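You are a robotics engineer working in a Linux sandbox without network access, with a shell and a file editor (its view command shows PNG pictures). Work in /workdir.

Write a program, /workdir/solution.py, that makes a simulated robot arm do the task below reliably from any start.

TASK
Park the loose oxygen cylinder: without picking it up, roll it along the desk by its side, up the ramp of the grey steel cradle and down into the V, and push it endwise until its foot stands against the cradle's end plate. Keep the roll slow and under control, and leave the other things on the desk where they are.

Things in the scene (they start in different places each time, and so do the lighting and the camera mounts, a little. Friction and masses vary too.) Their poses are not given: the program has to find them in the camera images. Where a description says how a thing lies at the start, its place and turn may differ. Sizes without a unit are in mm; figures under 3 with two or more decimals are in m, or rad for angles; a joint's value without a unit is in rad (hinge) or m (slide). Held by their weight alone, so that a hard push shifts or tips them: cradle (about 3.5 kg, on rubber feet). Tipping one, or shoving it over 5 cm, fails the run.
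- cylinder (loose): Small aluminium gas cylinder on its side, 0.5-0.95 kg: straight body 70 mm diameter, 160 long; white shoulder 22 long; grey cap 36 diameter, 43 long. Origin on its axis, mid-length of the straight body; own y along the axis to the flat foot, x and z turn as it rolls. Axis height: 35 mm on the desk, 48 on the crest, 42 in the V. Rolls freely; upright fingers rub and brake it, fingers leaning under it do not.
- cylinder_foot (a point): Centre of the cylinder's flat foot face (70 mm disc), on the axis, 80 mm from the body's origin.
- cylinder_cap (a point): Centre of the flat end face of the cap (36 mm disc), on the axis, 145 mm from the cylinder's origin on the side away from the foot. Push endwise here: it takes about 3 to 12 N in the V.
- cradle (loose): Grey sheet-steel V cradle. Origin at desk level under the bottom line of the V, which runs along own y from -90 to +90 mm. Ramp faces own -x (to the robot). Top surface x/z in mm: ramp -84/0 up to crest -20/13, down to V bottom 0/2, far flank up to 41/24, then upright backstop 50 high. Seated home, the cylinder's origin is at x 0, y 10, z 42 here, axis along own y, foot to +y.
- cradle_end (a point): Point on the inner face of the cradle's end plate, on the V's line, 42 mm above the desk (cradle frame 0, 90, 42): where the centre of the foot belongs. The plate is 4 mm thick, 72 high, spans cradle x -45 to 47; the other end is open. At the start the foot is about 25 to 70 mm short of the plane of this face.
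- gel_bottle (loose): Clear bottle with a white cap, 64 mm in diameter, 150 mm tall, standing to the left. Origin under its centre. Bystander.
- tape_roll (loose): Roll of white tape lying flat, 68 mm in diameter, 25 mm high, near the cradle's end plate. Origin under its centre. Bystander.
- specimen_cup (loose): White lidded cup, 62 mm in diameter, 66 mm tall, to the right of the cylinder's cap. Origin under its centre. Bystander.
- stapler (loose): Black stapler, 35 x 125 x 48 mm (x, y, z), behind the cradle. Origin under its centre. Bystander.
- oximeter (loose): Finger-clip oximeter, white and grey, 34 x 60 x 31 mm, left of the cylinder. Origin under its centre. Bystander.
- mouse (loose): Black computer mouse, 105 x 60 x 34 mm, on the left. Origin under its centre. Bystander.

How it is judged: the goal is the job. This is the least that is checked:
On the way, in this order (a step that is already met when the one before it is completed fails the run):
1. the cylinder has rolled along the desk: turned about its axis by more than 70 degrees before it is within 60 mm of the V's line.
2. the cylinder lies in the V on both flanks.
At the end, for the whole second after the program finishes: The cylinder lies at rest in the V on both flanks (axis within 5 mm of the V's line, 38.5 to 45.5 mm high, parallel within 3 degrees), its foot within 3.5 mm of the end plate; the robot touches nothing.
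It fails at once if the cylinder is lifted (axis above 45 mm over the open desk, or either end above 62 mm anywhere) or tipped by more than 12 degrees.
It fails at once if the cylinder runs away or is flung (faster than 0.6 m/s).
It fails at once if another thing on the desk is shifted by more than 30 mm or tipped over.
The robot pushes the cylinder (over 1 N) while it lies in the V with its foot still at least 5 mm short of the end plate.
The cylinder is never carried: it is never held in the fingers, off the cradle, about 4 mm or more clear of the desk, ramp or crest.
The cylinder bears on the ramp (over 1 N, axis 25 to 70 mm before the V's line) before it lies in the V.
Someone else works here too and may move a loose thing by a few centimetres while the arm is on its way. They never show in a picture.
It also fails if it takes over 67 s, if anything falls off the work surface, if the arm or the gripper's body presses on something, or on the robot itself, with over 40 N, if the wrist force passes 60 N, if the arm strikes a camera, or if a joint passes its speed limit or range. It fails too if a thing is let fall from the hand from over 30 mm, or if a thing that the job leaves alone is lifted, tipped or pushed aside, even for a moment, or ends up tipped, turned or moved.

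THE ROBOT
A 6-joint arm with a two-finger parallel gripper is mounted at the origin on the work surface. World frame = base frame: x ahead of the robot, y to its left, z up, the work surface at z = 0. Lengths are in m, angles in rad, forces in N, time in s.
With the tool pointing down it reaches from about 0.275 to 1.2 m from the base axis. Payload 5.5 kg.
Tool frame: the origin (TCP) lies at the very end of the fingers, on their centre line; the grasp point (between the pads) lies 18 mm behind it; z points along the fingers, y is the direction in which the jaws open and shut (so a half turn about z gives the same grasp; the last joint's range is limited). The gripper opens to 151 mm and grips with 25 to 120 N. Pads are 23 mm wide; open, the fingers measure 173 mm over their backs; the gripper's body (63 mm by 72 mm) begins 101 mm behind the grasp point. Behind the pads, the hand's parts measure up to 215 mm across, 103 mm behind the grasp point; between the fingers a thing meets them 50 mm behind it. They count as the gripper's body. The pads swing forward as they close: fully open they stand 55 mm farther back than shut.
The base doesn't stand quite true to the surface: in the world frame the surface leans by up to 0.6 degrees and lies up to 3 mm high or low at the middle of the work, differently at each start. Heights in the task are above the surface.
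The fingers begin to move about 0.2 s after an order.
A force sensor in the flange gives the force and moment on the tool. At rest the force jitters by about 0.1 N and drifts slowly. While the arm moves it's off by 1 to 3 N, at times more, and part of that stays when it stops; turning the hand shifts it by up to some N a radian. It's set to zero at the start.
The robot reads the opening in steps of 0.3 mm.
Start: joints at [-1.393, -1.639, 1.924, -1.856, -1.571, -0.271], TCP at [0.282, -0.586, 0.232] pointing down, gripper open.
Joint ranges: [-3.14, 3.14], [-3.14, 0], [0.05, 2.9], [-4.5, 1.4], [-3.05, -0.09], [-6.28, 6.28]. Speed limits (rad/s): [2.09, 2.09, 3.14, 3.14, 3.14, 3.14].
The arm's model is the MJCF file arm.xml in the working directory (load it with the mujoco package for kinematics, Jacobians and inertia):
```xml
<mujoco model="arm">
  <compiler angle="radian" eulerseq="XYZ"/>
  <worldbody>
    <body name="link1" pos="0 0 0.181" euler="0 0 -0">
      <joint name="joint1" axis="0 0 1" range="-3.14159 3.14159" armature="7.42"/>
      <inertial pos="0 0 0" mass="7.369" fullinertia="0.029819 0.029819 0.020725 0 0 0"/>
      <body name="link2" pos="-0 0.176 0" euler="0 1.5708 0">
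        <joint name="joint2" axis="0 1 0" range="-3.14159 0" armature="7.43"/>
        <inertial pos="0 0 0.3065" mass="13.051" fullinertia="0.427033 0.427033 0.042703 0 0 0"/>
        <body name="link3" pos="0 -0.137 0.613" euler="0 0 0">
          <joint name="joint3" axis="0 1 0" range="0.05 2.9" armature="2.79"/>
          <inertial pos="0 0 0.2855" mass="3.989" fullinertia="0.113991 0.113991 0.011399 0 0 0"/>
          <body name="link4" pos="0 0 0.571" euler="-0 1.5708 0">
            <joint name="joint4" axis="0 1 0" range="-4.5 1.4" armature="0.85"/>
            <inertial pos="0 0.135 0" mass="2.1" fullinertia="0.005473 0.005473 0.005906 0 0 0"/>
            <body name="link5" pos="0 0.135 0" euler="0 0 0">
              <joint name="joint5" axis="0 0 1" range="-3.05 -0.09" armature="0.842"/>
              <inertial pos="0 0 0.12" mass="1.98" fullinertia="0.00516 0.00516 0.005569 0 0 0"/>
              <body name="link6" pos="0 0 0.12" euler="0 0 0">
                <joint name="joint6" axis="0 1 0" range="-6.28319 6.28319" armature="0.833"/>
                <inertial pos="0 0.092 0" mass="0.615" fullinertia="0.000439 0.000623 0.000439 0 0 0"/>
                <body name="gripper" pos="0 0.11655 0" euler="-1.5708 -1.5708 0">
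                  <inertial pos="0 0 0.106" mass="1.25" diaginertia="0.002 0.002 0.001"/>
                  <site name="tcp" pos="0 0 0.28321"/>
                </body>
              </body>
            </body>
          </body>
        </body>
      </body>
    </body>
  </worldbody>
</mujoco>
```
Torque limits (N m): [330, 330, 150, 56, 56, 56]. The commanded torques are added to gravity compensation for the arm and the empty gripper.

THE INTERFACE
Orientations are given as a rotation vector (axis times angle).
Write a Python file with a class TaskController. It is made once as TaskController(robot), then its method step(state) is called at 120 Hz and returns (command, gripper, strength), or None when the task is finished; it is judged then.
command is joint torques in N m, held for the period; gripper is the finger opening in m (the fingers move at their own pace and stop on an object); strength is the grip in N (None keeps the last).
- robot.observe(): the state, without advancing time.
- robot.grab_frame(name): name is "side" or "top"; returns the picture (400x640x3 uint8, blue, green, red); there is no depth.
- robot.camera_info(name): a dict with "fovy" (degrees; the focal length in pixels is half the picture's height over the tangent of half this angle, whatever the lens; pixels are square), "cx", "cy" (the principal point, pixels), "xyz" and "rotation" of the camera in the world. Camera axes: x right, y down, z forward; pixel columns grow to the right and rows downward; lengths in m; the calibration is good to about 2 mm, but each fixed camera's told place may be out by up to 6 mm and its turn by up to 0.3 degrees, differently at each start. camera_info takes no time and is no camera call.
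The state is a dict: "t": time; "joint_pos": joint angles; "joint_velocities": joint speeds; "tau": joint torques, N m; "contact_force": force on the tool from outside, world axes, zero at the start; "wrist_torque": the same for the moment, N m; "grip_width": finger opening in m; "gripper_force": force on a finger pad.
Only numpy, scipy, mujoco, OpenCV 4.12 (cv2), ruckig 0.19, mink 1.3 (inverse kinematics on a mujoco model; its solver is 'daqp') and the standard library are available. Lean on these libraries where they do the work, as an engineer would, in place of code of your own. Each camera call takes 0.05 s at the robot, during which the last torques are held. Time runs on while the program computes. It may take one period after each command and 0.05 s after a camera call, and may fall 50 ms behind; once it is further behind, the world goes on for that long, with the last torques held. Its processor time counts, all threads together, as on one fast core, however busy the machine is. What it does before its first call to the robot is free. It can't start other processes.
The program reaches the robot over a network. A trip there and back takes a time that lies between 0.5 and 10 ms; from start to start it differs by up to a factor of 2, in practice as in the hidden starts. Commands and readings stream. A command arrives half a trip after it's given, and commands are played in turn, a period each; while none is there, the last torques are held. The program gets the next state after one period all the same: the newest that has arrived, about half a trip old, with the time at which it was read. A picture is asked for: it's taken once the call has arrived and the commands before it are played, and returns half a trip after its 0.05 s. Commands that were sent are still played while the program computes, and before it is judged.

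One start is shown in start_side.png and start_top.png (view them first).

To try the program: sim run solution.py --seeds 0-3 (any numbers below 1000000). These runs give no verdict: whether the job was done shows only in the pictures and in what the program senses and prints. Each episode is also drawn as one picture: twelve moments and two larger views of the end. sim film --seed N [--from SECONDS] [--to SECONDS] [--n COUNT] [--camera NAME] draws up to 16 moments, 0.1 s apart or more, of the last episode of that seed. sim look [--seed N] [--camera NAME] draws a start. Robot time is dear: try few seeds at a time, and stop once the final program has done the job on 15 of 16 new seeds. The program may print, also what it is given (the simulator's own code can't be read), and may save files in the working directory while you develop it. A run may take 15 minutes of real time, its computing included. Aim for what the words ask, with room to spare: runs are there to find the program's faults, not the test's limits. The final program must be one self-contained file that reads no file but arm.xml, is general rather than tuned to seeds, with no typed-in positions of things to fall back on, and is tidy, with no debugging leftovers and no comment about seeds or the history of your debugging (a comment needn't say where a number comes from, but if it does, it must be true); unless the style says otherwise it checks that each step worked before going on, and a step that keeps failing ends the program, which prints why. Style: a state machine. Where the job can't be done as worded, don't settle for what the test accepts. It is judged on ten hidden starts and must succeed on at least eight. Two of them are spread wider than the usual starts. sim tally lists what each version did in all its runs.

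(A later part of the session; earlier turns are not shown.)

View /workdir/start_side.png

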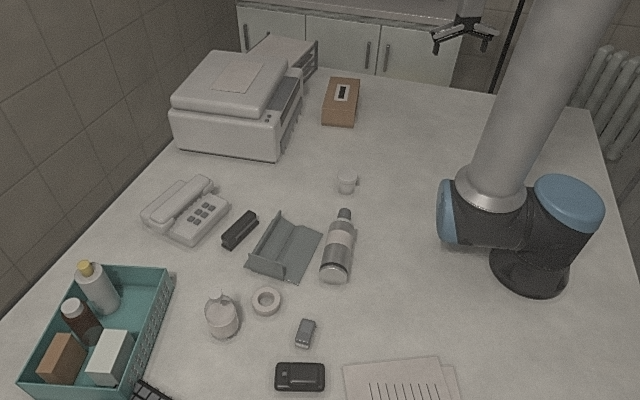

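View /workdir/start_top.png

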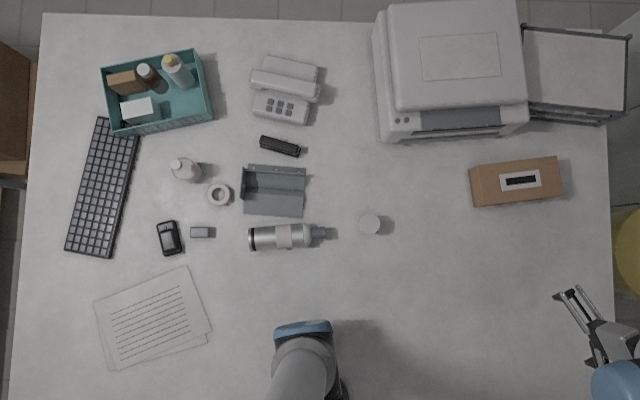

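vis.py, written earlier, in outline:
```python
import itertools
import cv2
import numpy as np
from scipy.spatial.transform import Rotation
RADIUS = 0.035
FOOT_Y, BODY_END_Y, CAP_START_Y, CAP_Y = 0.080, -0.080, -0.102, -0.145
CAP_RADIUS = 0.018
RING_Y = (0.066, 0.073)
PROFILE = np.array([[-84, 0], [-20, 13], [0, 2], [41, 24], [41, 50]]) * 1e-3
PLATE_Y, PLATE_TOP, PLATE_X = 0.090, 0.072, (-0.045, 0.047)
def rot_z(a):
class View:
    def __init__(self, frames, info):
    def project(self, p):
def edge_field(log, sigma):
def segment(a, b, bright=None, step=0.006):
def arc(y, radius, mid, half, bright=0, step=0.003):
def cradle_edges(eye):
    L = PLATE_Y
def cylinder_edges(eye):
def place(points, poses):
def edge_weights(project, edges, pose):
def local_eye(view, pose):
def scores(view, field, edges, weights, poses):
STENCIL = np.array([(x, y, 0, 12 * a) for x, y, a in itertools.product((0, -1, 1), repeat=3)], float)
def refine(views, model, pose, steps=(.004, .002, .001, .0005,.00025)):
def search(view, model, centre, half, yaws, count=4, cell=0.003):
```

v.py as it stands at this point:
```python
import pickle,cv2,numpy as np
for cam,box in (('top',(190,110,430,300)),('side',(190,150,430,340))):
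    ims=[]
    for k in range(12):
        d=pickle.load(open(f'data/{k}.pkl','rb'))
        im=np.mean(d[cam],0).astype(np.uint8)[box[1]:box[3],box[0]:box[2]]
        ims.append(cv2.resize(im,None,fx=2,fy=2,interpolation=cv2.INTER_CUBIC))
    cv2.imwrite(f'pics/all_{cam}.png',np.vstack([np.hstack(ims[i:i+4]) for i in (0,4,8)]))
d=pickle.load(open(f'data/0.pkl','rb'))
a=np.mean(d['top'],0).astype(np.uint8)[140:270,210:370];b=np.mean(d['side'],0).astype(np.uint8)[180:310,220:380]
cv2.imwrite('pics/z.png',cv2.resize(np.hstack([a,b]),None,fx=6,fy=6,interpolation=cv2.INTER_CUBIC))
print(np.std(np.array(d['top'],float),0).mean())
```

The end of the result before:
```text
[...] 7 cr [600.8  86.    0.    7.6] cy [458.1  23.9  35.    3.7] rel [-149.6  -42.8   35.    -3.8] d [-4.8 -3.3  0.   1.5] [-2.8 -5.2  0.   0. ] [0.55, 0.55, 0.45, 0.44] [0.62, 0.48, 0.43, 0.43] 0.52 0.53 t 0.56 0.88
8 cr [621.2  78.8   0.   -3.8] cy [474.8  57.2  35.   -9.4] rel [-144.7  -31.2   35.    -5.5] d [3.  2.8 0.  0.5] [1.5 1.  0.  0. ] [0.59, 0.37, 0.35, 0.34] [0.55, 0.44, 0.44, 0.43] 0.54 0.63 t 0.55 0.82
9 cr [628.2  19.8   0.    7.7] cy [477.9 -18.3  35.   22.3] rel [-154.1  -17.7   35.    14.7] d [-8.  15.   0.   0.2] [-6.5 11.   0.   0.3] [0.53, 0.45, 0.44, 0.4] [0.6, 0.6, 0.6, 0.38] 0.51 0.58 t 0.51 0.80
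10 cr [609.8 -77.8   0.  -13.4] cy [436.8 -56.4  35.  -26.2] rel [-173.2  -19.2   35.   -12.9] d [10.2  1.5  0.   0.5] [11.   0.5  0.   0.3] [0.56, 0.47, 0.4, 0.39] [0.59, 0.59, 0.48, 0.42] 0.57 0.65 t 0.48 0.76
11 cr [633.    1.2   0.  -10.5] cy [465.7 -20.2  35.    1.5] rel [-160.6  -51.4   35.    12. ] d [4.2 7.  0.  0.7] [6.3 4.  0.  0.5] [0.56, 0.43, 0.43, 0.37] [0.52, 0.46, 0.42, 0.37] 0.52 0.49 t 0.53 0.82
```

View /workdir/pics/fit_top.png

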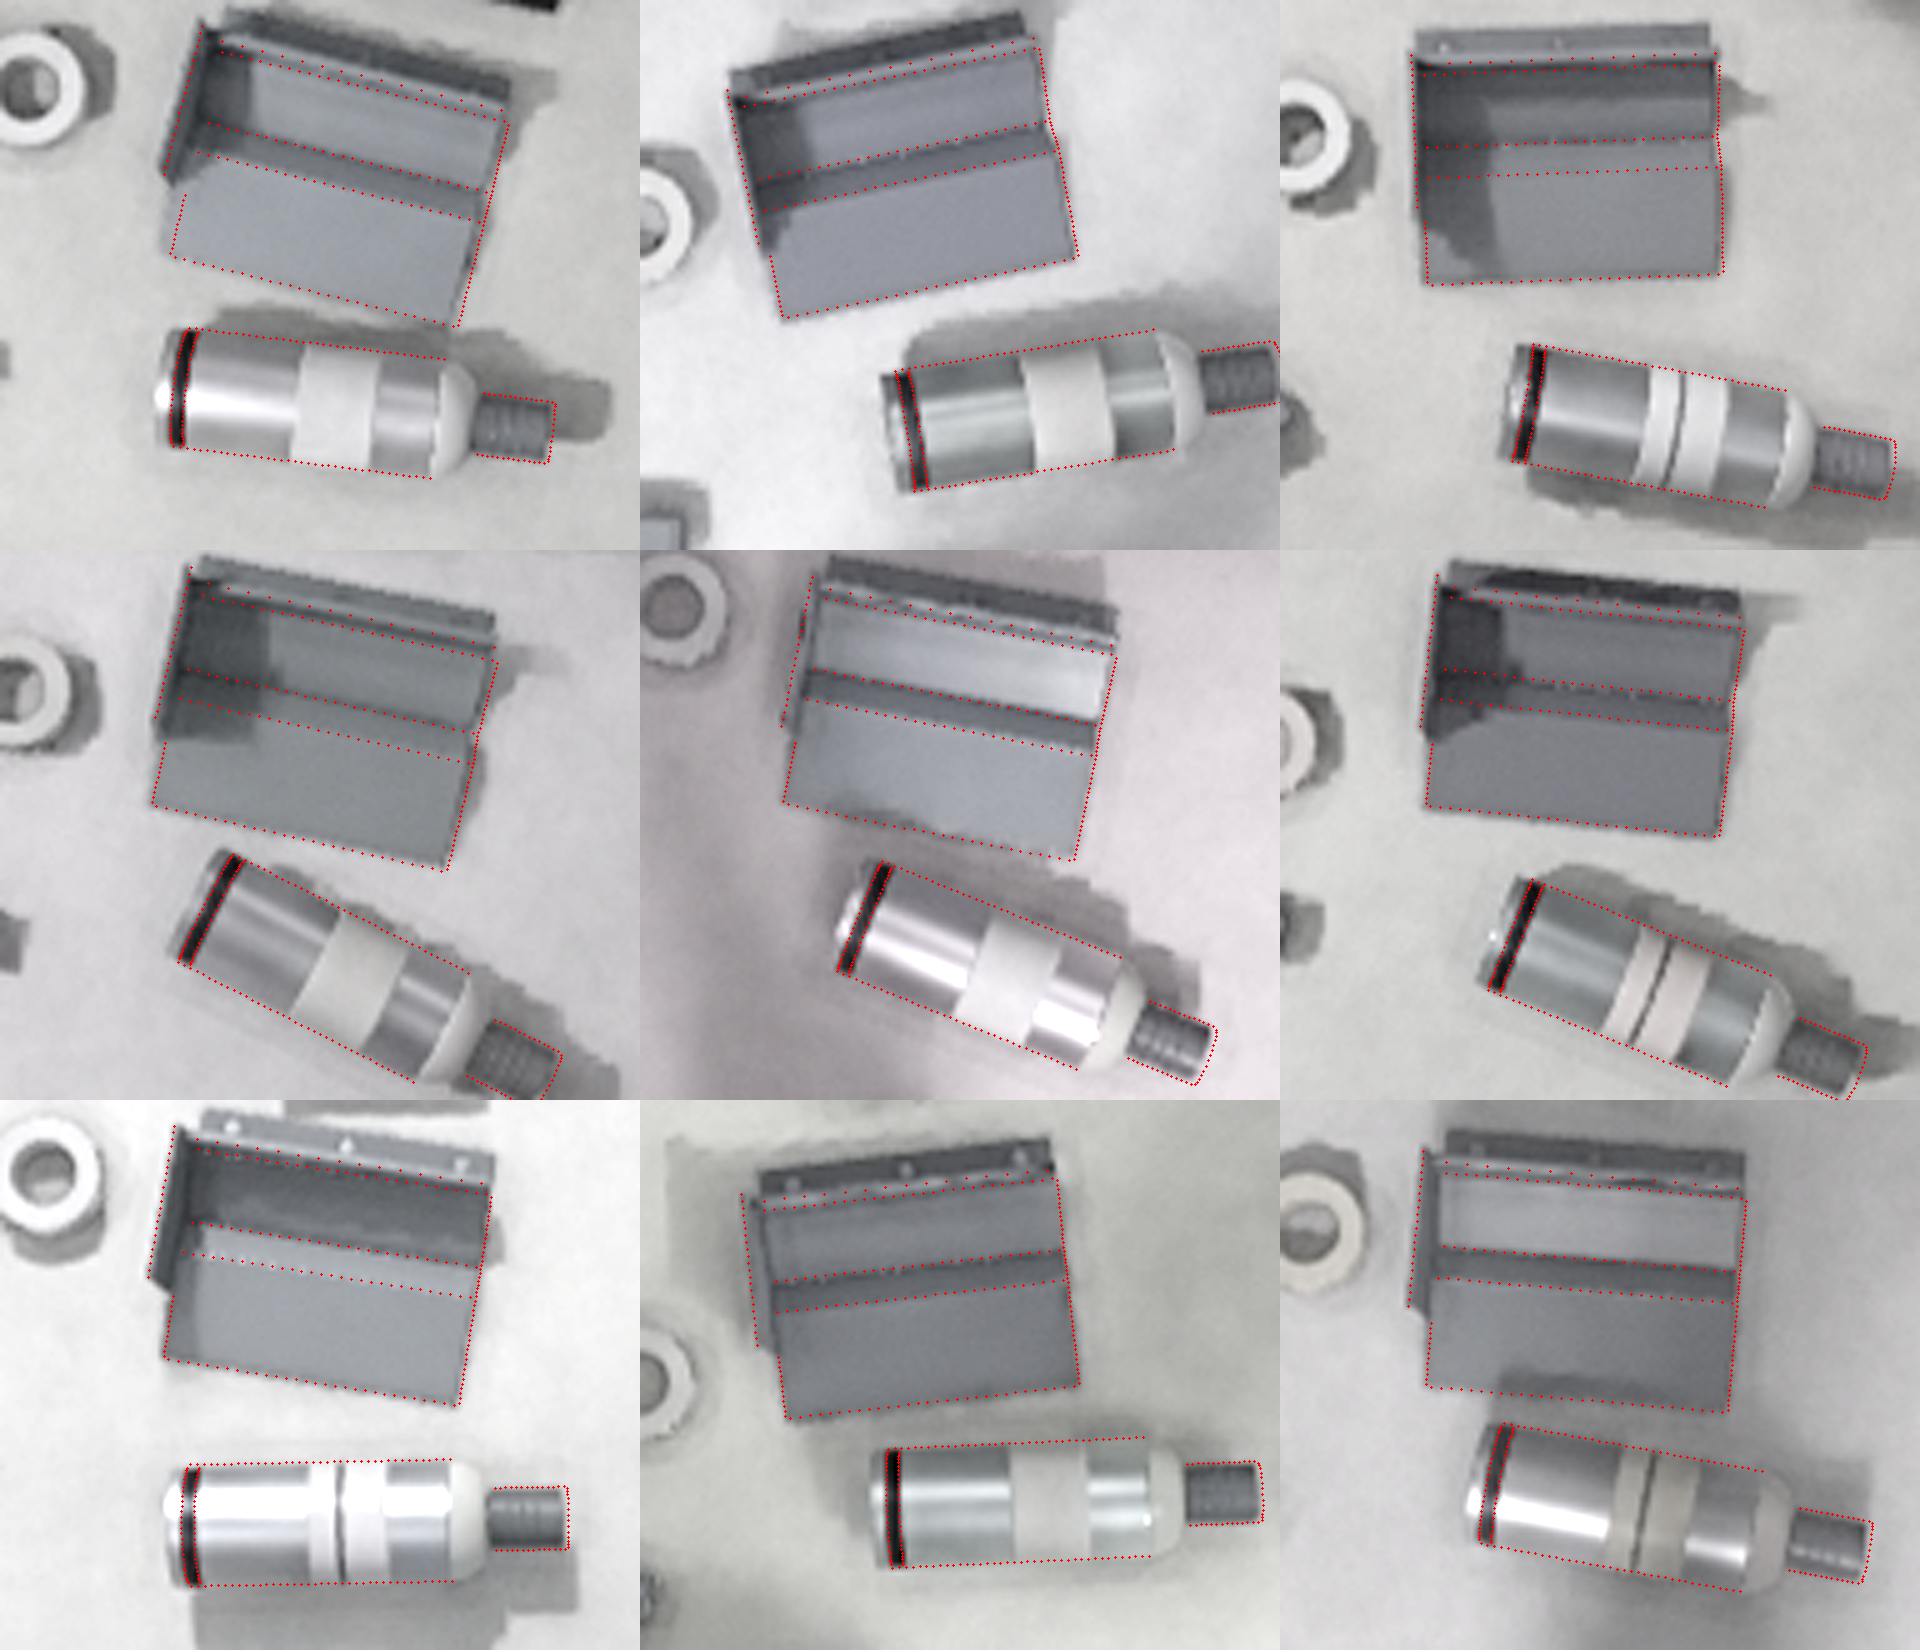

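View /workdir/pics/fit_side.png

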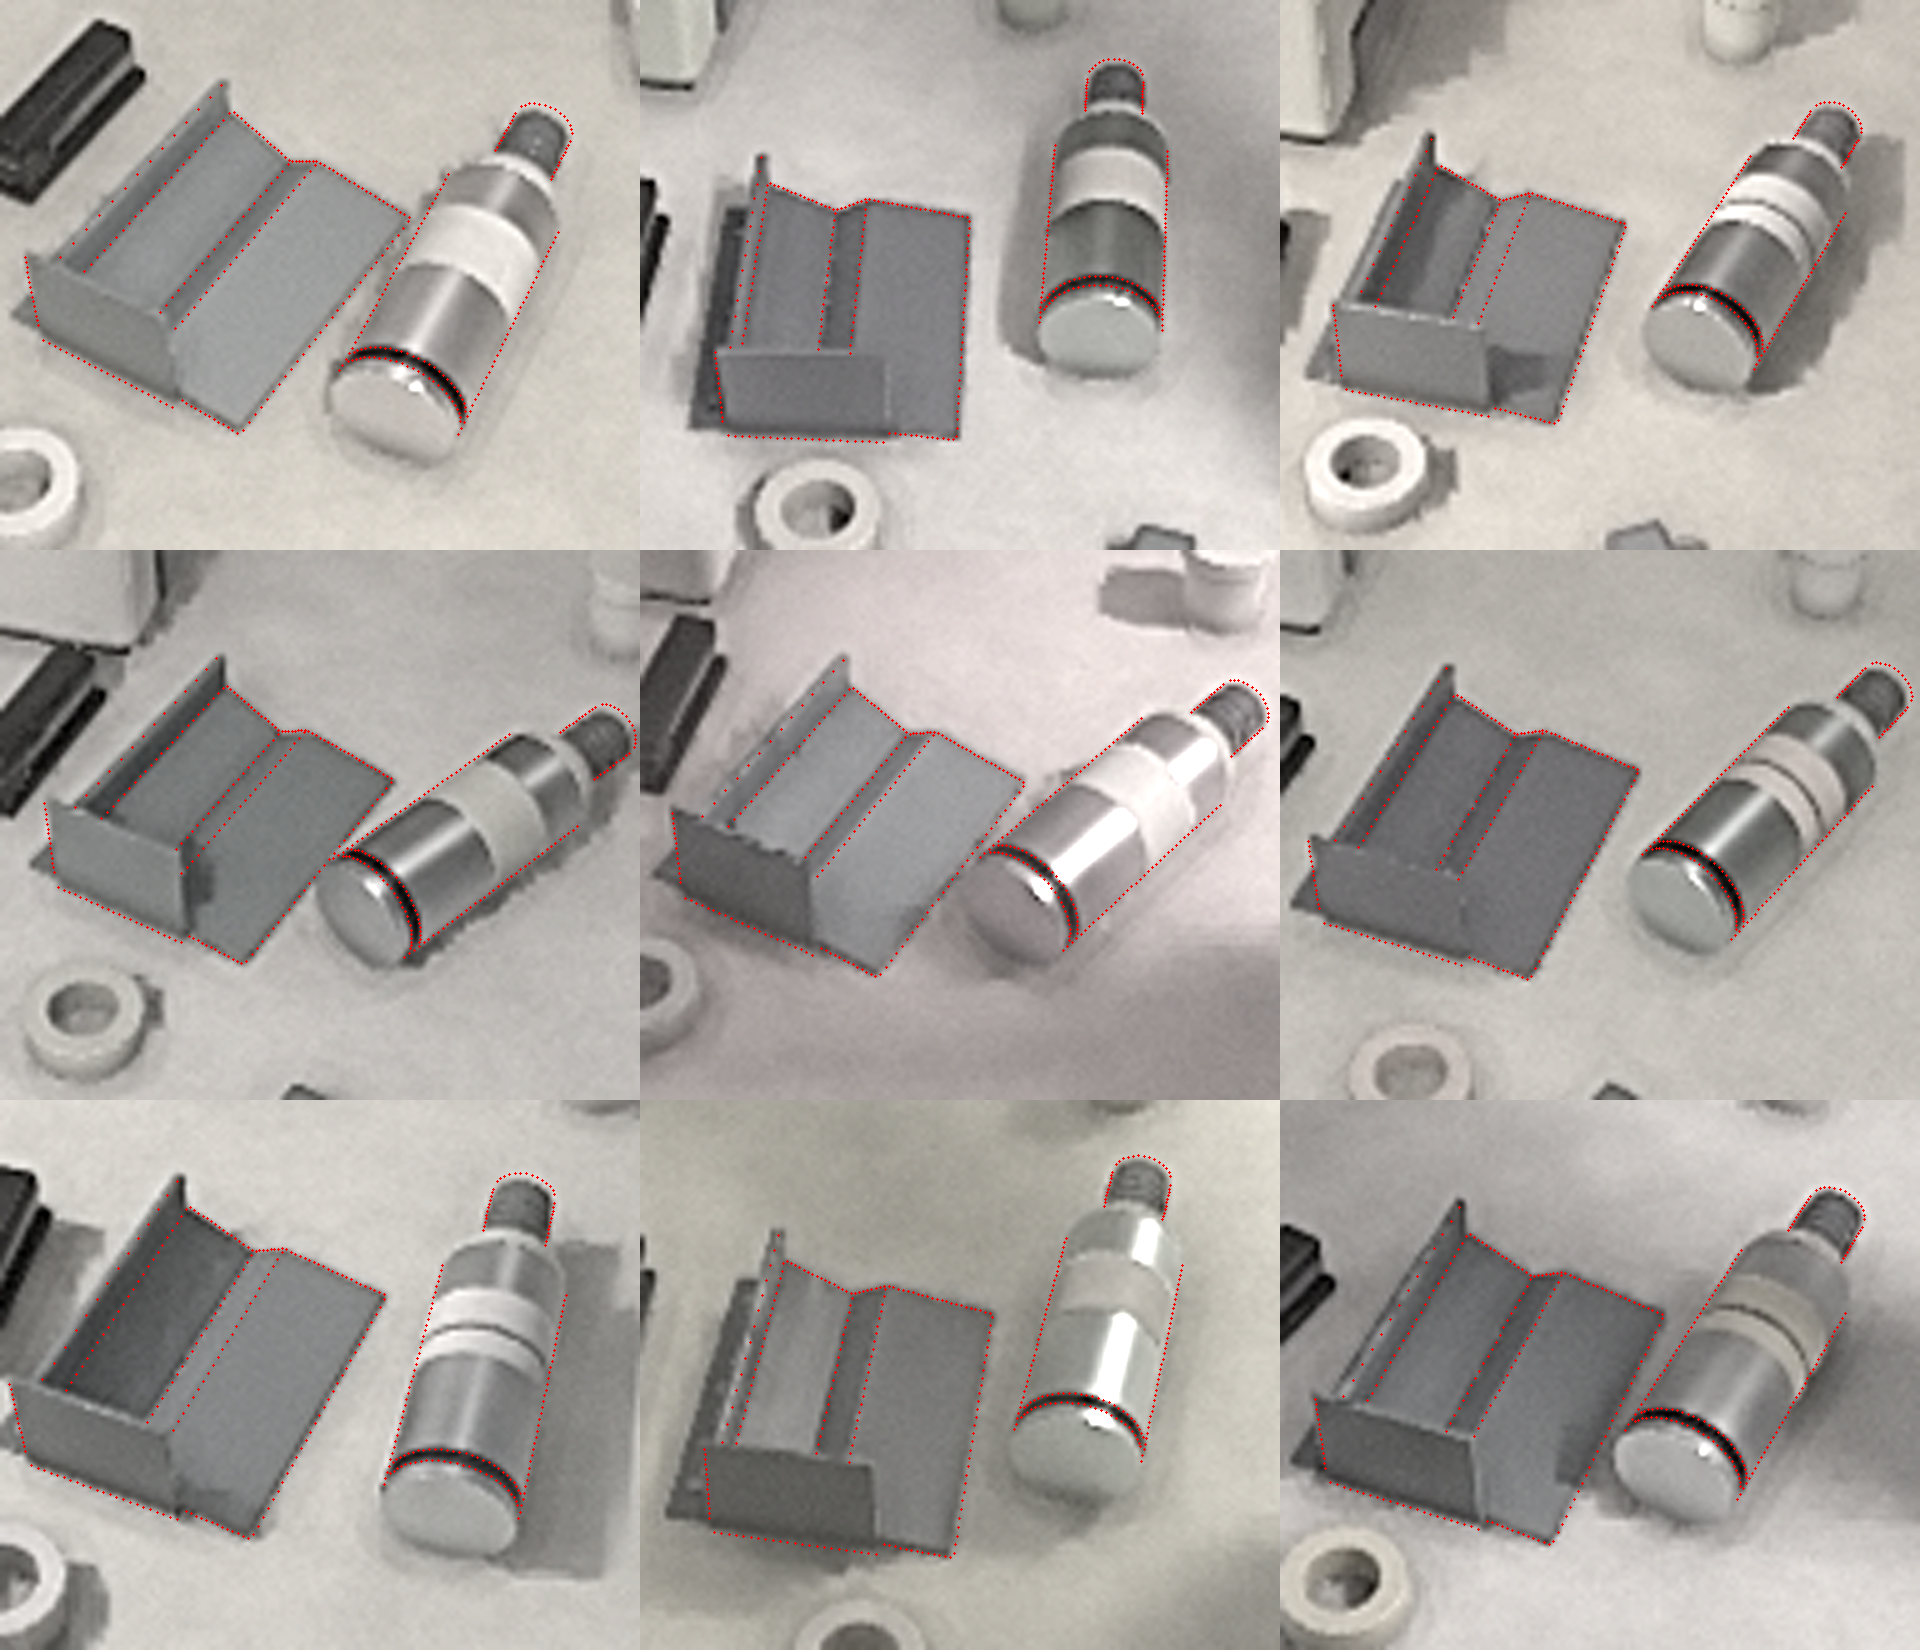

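```bash
cd /workdir; cat > cal.py <<'E'
import pickle,vis
from vis import *
cv2.setNumThreads(1)
np.set_printoptions(precision=2,suppress=True,linewidth=200)
F=[]
for k in range(12):
    d=pickle.load(open(f'data/{k}.pkl','rb'))
    V={n:View(d[n][:2],d[n+'_info']) for n in ('top','side')}
    cr=max([refine([V['top']],cradle_edges,p) for p in search(V['top'],cradle_edges,np.array([.65,0,.0]),(.25,.35),np.radians(np.arange(-48,49,4)))],key=lambda x:x[1])[0]
    cy=max([refine([V['top']],cylinder_edges,p) for p in search(V['top'],cylinder_edges,cr[:3]+rot_z(cr[3])@[-.13,-.03,.035],(.18,.15),cr[3]+np.radians(np.arange(-44,45,4)))],key=lambda x:x[1])[0]
    side=lambda m,p: max([refine([V['side']],m,p+[a,b,0,0]) for a in (-.007,0,.007) for b in (-.007,0,.007)],key=lambda x:x[1])[0]
    F+=[(V['top'],cr,cy),(V['side'],side(cradle_edges,cr),side(cylinder_edges,cy))]
for a in (.060,.062,.064,.066):
  for w in (.005,.007,.009):
    vis.RING_Y=(a,a+w); s=np.array([refine([v],cylinder_edges,cy,(.002,.001,.0005))[1] for v,cr,cy in F]); print(a,w,s[::2].mean().round(3),s[1::2].mean().round(3))
def sc(v,e,p): return scores(v,v.fine,e,edge_weights(v.project,e,p)[1],p[None])[0]
for x in np.arange(.038,.072,.002):
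    print(round(x,3),'flange',np.mean([sc(v,segment((x,-.08,.002),(x,.08,.002),(1,0,0)),cr) for v,cr,cy in F[::2]]).round(2),'backstop',[np.mean([sc(v,segment((x,-.08,.05),(x,.08,.05)),cr) for v,cr,cy in F[i::2]]).round(2) for i in (0,1)])
for y in np.arange(-.09,.03,.003):
    print(round(y,3),np.array([np.mean([sc(v,arc(y,RADIUS,np.arctan2(*local_eye(v,cy)[[2,0]]),1.2,1),cy) for v,cr,cy in F[i::2]]) for i in (0,1)]))
E
python cal.py
cat > kin.py <<'E'
import mujoco,numpy as np
from scipy.spatial.transform import Rotation as R
np.set_printoptions(precision=3,suppress=True,linewidth=200)
s=mujoco.MjSpec.from_file('arm.xml')
G={'world':[((0,0,0),(0,0,.08),.095)],'link1':[((0,0,-.1),(0,0,.03),.078)],'link2':[((0,-.13,0),(0,.03,0),.078),((0,0,0),(0,0,.6),.06)],'link3':[((0,0,.01),(0,0,.57),.045)],'link4':[((0,-.03,0),(0,.13,0),.048)],'link5':[((0,0,-.03),(0,0,.13),.048),((0,-.01,.12),(0,.066,.12),.048)],'gripper':[((0,0,0),(0,0,.15),.045)]}
for b,l in G.items():
    for a,c,r in l: (s.worldbody if b=='world' else s.body(b)).add_geom(type=mujoco.mjtGeom.mjGEOM_CAPSULE,fromto=a+c,size=[r,0,0])
m=s.compile();d=mujoco.MjData(m)
def ik(p,Rm,q):
    J=np.zeros((6,6))
    for i in range(300):
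        d.qpos[:]=q;mujoco.mj_kinematics(m,d);mujoco.mj_comPos(m,d);mujoco.mj_jacSite(m,d,J[:3],J[3:],0)
        e=np.r_[p-d.site_xpos[0],R.from_matrix(Rm@d.site_xmat[0].reshape(3,3).T).as_rotvec()]
        dq=J.T@np.linalg.solve(J@J.T+1e-5*np.eye(6),e); q=q+dq*min(1,.1/(abs(dq).max()+1e-12))
    return q,np.linalg.norm(e)
q0=np.array([-1.393,-1.639,1.924,-1.856,-1.571,-.271])
d.qpos[:]=q0;mujoco.mj_forward(m,d);print(d.site_xpos,d.site_xmat.reshape(3,3))
for x in (.34,.37,.40,.44):
 for yaw in (-15,15):
  for lean in (20,25,30,35):
    Rm=R.from_euler('ZY',[yaw,-lean],degrees=True).as_matrix()@np.diag([1,-1,-1.])
    q,e=ik(np.array([x,0,.01])+.015*Rm[:,2],Rm,np.array([-.4,-1.5,2.3,-2.4,-1.57,-.3]))
    ds=min((mujoco.mj_geomDistance(m,d,i,j,1,None),i,j) for i in range(4) for j in range(5,9))
    print(x,yaw,lean,q,round(e,4),np.array(ds))
E
python kin.py
```

```text
0.06 0.005 0.54 0.554
0.06 0.007 0.574 0.59
0.06 0.009 0.589 0.608
0.062 0.005 0.557 0.561
0.062 0.007 0.586 0.597
0.062 0.009 0.596 0.612
0.064 0.005 0.565 0.566
0.064 0.007 0.589 0.598
0.064 0.009 0.594 0.613
0.066 0.005 0.562 0.566
0.066 0.007 0.581 0.597
0.066 0.009 0.583 0.609
0.038 flange -0.34 backstop [np.float32(0.47), np.float32(0.45)]
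0.04 flange -0.36 backstop [np.float32(0.44), np.float32(0.49)]
0.042 flange -0.21 backstop [np.float32(0.47), np.float32(0.5)]
0.044 flange 0.06 backstop [np.float32(0.57), np.float32(0.51)]
0.046 flange 0.26 backstop [np.float32(0.59), np.float32(0.54)]
0.048 flange 0.22 backstop [np.float32(0.53), np.float32(0.52)]
0.05 flange -0.01 backstop [np.float32(0.4), np.float32(0.46)]
0.052 flange -0.24 backstop [np.float32(0.26), np.float32(0.33)]
0.054 flange -0.41 backstop [np.float32(0.22), np.float32(0.25)]
0.056 flange -0.48 backstop [np.float32(0.33), np.float32(0.25)]
0.058 flange -0.42 backstop [np.float32(0.53), np.float32(0.25)]
0.06 flange -0.22 backstop [np.float32(0.68), np.float32(0.23)]
0.062 flange 0.03 backstop [np.float32(0.74), np.float32(0.19)]
0.064 flange 0.3 backstop [np.float32(0.7), np.float32(0.16)]
0.066 flange 0.53 backstop [np.float32(0.59), np.float32(0.15)]
0.068 flange 0.68 backstop [np.float32(0.45), np.float32(0.15)]
0.07 flange 0.75 backstop [np.float32(0.32), np.float32(0.15)]
-0.09 [0.4  0.22]
-0.087 [0.33 0.29]
-0.084 [0.22 0.19]
-0.081 [-0.09 -0.1 ]
-0.078 [-0.41 -0.43]
-0.075 [-0.34 -0.56]
-0.072 [-0.13 -0.48]
-0.069 [-0.03 -0.31]
-0.066 [-0.04 -0.13]
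-0.063 [-0.06 -0.06]
-0.06 [-0.07 -0.09]
-0.057 [-0.09 -0.13]
-0.054 [-0.12 -0.09]
-0.051 [-0.12  0.09]
-0.048 [0.04 0.37]
-0.045 [0.36 0.55]
-0.042 [0.52 0.59]
-0.039 [0.42 0.51]
-0.036 [0.14 0.34]
-0.033 [0.01 0.18]
-0.03 [0.02 0.09]
-0.027 [0.04 0.03]
-0.024 [-0.04 -0.08]
-0.021 [-0.23 -0.14]
-0.018 [-0.25 -0.05]
-0.015 [0.14 0.23]
-0.012 [0.32 0.39]
-0.009 [0.21 0.36]
-0.006 [0.04 0.14]
-0.003 [-0.14 -0.24]
0.0 [-0.44 -0.5 ]
0.003 [-0.52 -0.57]
0.006 [-0.32 -0.48]
0.009 [-0.01 -0.21]
0.012 [0.07 0.03]
0.015 [0.04 0.1 ]
0.018 [0.01 0.09]
0.021 [-0.    0.06]
0.024 [0.01 0.04]
0.027 [0.01 0.03]
[[ 0.282 -0.586  0.232]] [[ 0.434 -0.901 -0.   ]
 [-0.901 -0.434 -0.   ]
 [ 0.     0.    -1.   ]]
0.34 -15 20 [-0.781 -2.66   2.889 -2.106 -1.4   -0.492] 0.0 [-0.001  1.     5.   ]
0.34 -15 25 [-0.96  -3.031  2.909 -1.791 -1.296 -0.65 ] 0.0 [-0.01  1.    5.  ]
0.34 -15 30 [-1.201 -3.499  2.882 -1.293 -1.148 -0.862] 0.0204 [-0.069  2.     8.   ]
0.34 -15 35 [-1.013 -3.646  2.951 -1.378 -1.161 -0.634] 0.0499 [-0.064  2.     8.   ]
0.34 15 20 [-1.098 -2.719  2.842 -1.77  -1.23  -1.346] 0.0 [0.022 2.    8.   ]
0.34 15 25 [-1.412 -3.027  2.827 -1.322 -1.137 -1.685] 0.0 [-0.045  2.     8.   ]
0.34 15 30 [-1.796 -3.272  2.777 -0.798 -1.098 -2.13 ] 0.0286 [-0.058  2.     8.   ]
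0.34 15 35 [-1.881 -3.281  2.786 -0.648 -1.019 -2.29 ] 0.0985 [-0.046  2.     8.   ]
0.37 -15 20 [-0.649 -2.38   2.874 -2.39  -1.441 -0.366] 0.0 [0.01 1.   5.  ]
0.37 -15 25 [-0.735 -2.573  2.928 -2.319 -1.377 -0.434] 0.0 [-0.022  1.     5.   ]
0.37 -15 30 [-0.884 -2.946  2.96  -2.023 -1.275 -0.556] 0.0 [-0.039  1.     5.   ]
0.37 -15 35 [-1.221 -3.608  2.9   -1.251 -1.079 -0.859] 0.0101 [-0.053  2.     8.   ]
0.37 15 20 [-0.928 -2.462  2.84  -2.084 -1.248 -1.168] 0.0 [0.028 1.    5.   ]
0.37 15 25 [-1.125 -2.693  2.866 -1.829 -1.142 -1.368] 0.0 [0.012 1.    5.   ]
0.37 15 30 [-1.412 -2.998  2.855 -1.368 -1.05  -1.69 ] 0.0 [-0.035  2.     8.   ]
0.37 15 35 [-1.876 -3.291  2.785 -0.693 -1.056 -2.241] 0.019 [-0.05  2.    8.  ]
0.4 -15 20 [-0.561 -2.178  2.843 -2.57  -1.47  -0.282] 0.0 [0.031 1.    5.   ]
0.4 -15 25 [-0.612 -2.269  2.907 -2.622 -1.425 -0.32 ] 0.0 [-0.007  1.     5.   ]
0.4 -15 30 [-0.685 -2.406  2.97  -2.619 -1.364 -0.371] 0.0 [-0.044  1.     5.   ]
0.4 -15 35 [-0.802 -2.724  3.019 -2.407 -1.271 -0.457] 0.0 [-0.071  1.     5.   ]
0.4 15 20 [-0.809 -2.257  2.819 -2.306 -1.266 -1.044] 0.0 [0.043 1.    5.   ]
0.4 15 25 [-0.955 -2.413  2.865 -2.184 -1.163 -1.184] 0.0 [0.015 1.    5.   ]
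0.4 15 30 [-1.141 -2.64   2.895 -1.922 -1.055 -1.378] 0.0 [-0.004  1.     5.   ]
0.4 15 35 [-1.395 -2.944  2.89  -1.456 -0.963 -1.676] 0.0 [-0.024  2.     8.   ]
0.44 -15 20 [-0.477 -1.987  2.789 -2.714 -1.498 -0.203] 0.0 [0.059 2.    6.   ]
0.44 -15 25 [-0.506 -2.015  2.855 -2.836 -1.468 -0.222] 0.0 [0.021 2.    6.   ]
0.44 -15 30 [-0.543 -2.023  2.923 -2.977 -1.431 -0.245] 0.0 [-0.018  2.     6.   ]
0.44 -15 35 [-0.592 -1.992  2.995 -3.159 -1.384 -0.274] 0.0 [-0.057  2.     6.   ]
0.44 15 20 [-0.694 -2.052  2.774 -2.5   -1.288 -0.926] 0.0 [0.068 3.    6.   ]
0.44 15 25 [-0.802 -2.134  2.832 -2.492 -1.192 -1.021] 0.0 [0.037 3.    6.   ]
0.44 15 30 [-0.93  -2.246  2.887 -2.422 -1.088 -1.14 ] 0.0 [0.005 1.    5.   ]
0.44 15 35 [-1.086 -2.421  2.931 -2.235 -0.977 -1.3  ] 0.0 [-0.023  1.     5.   ]
```

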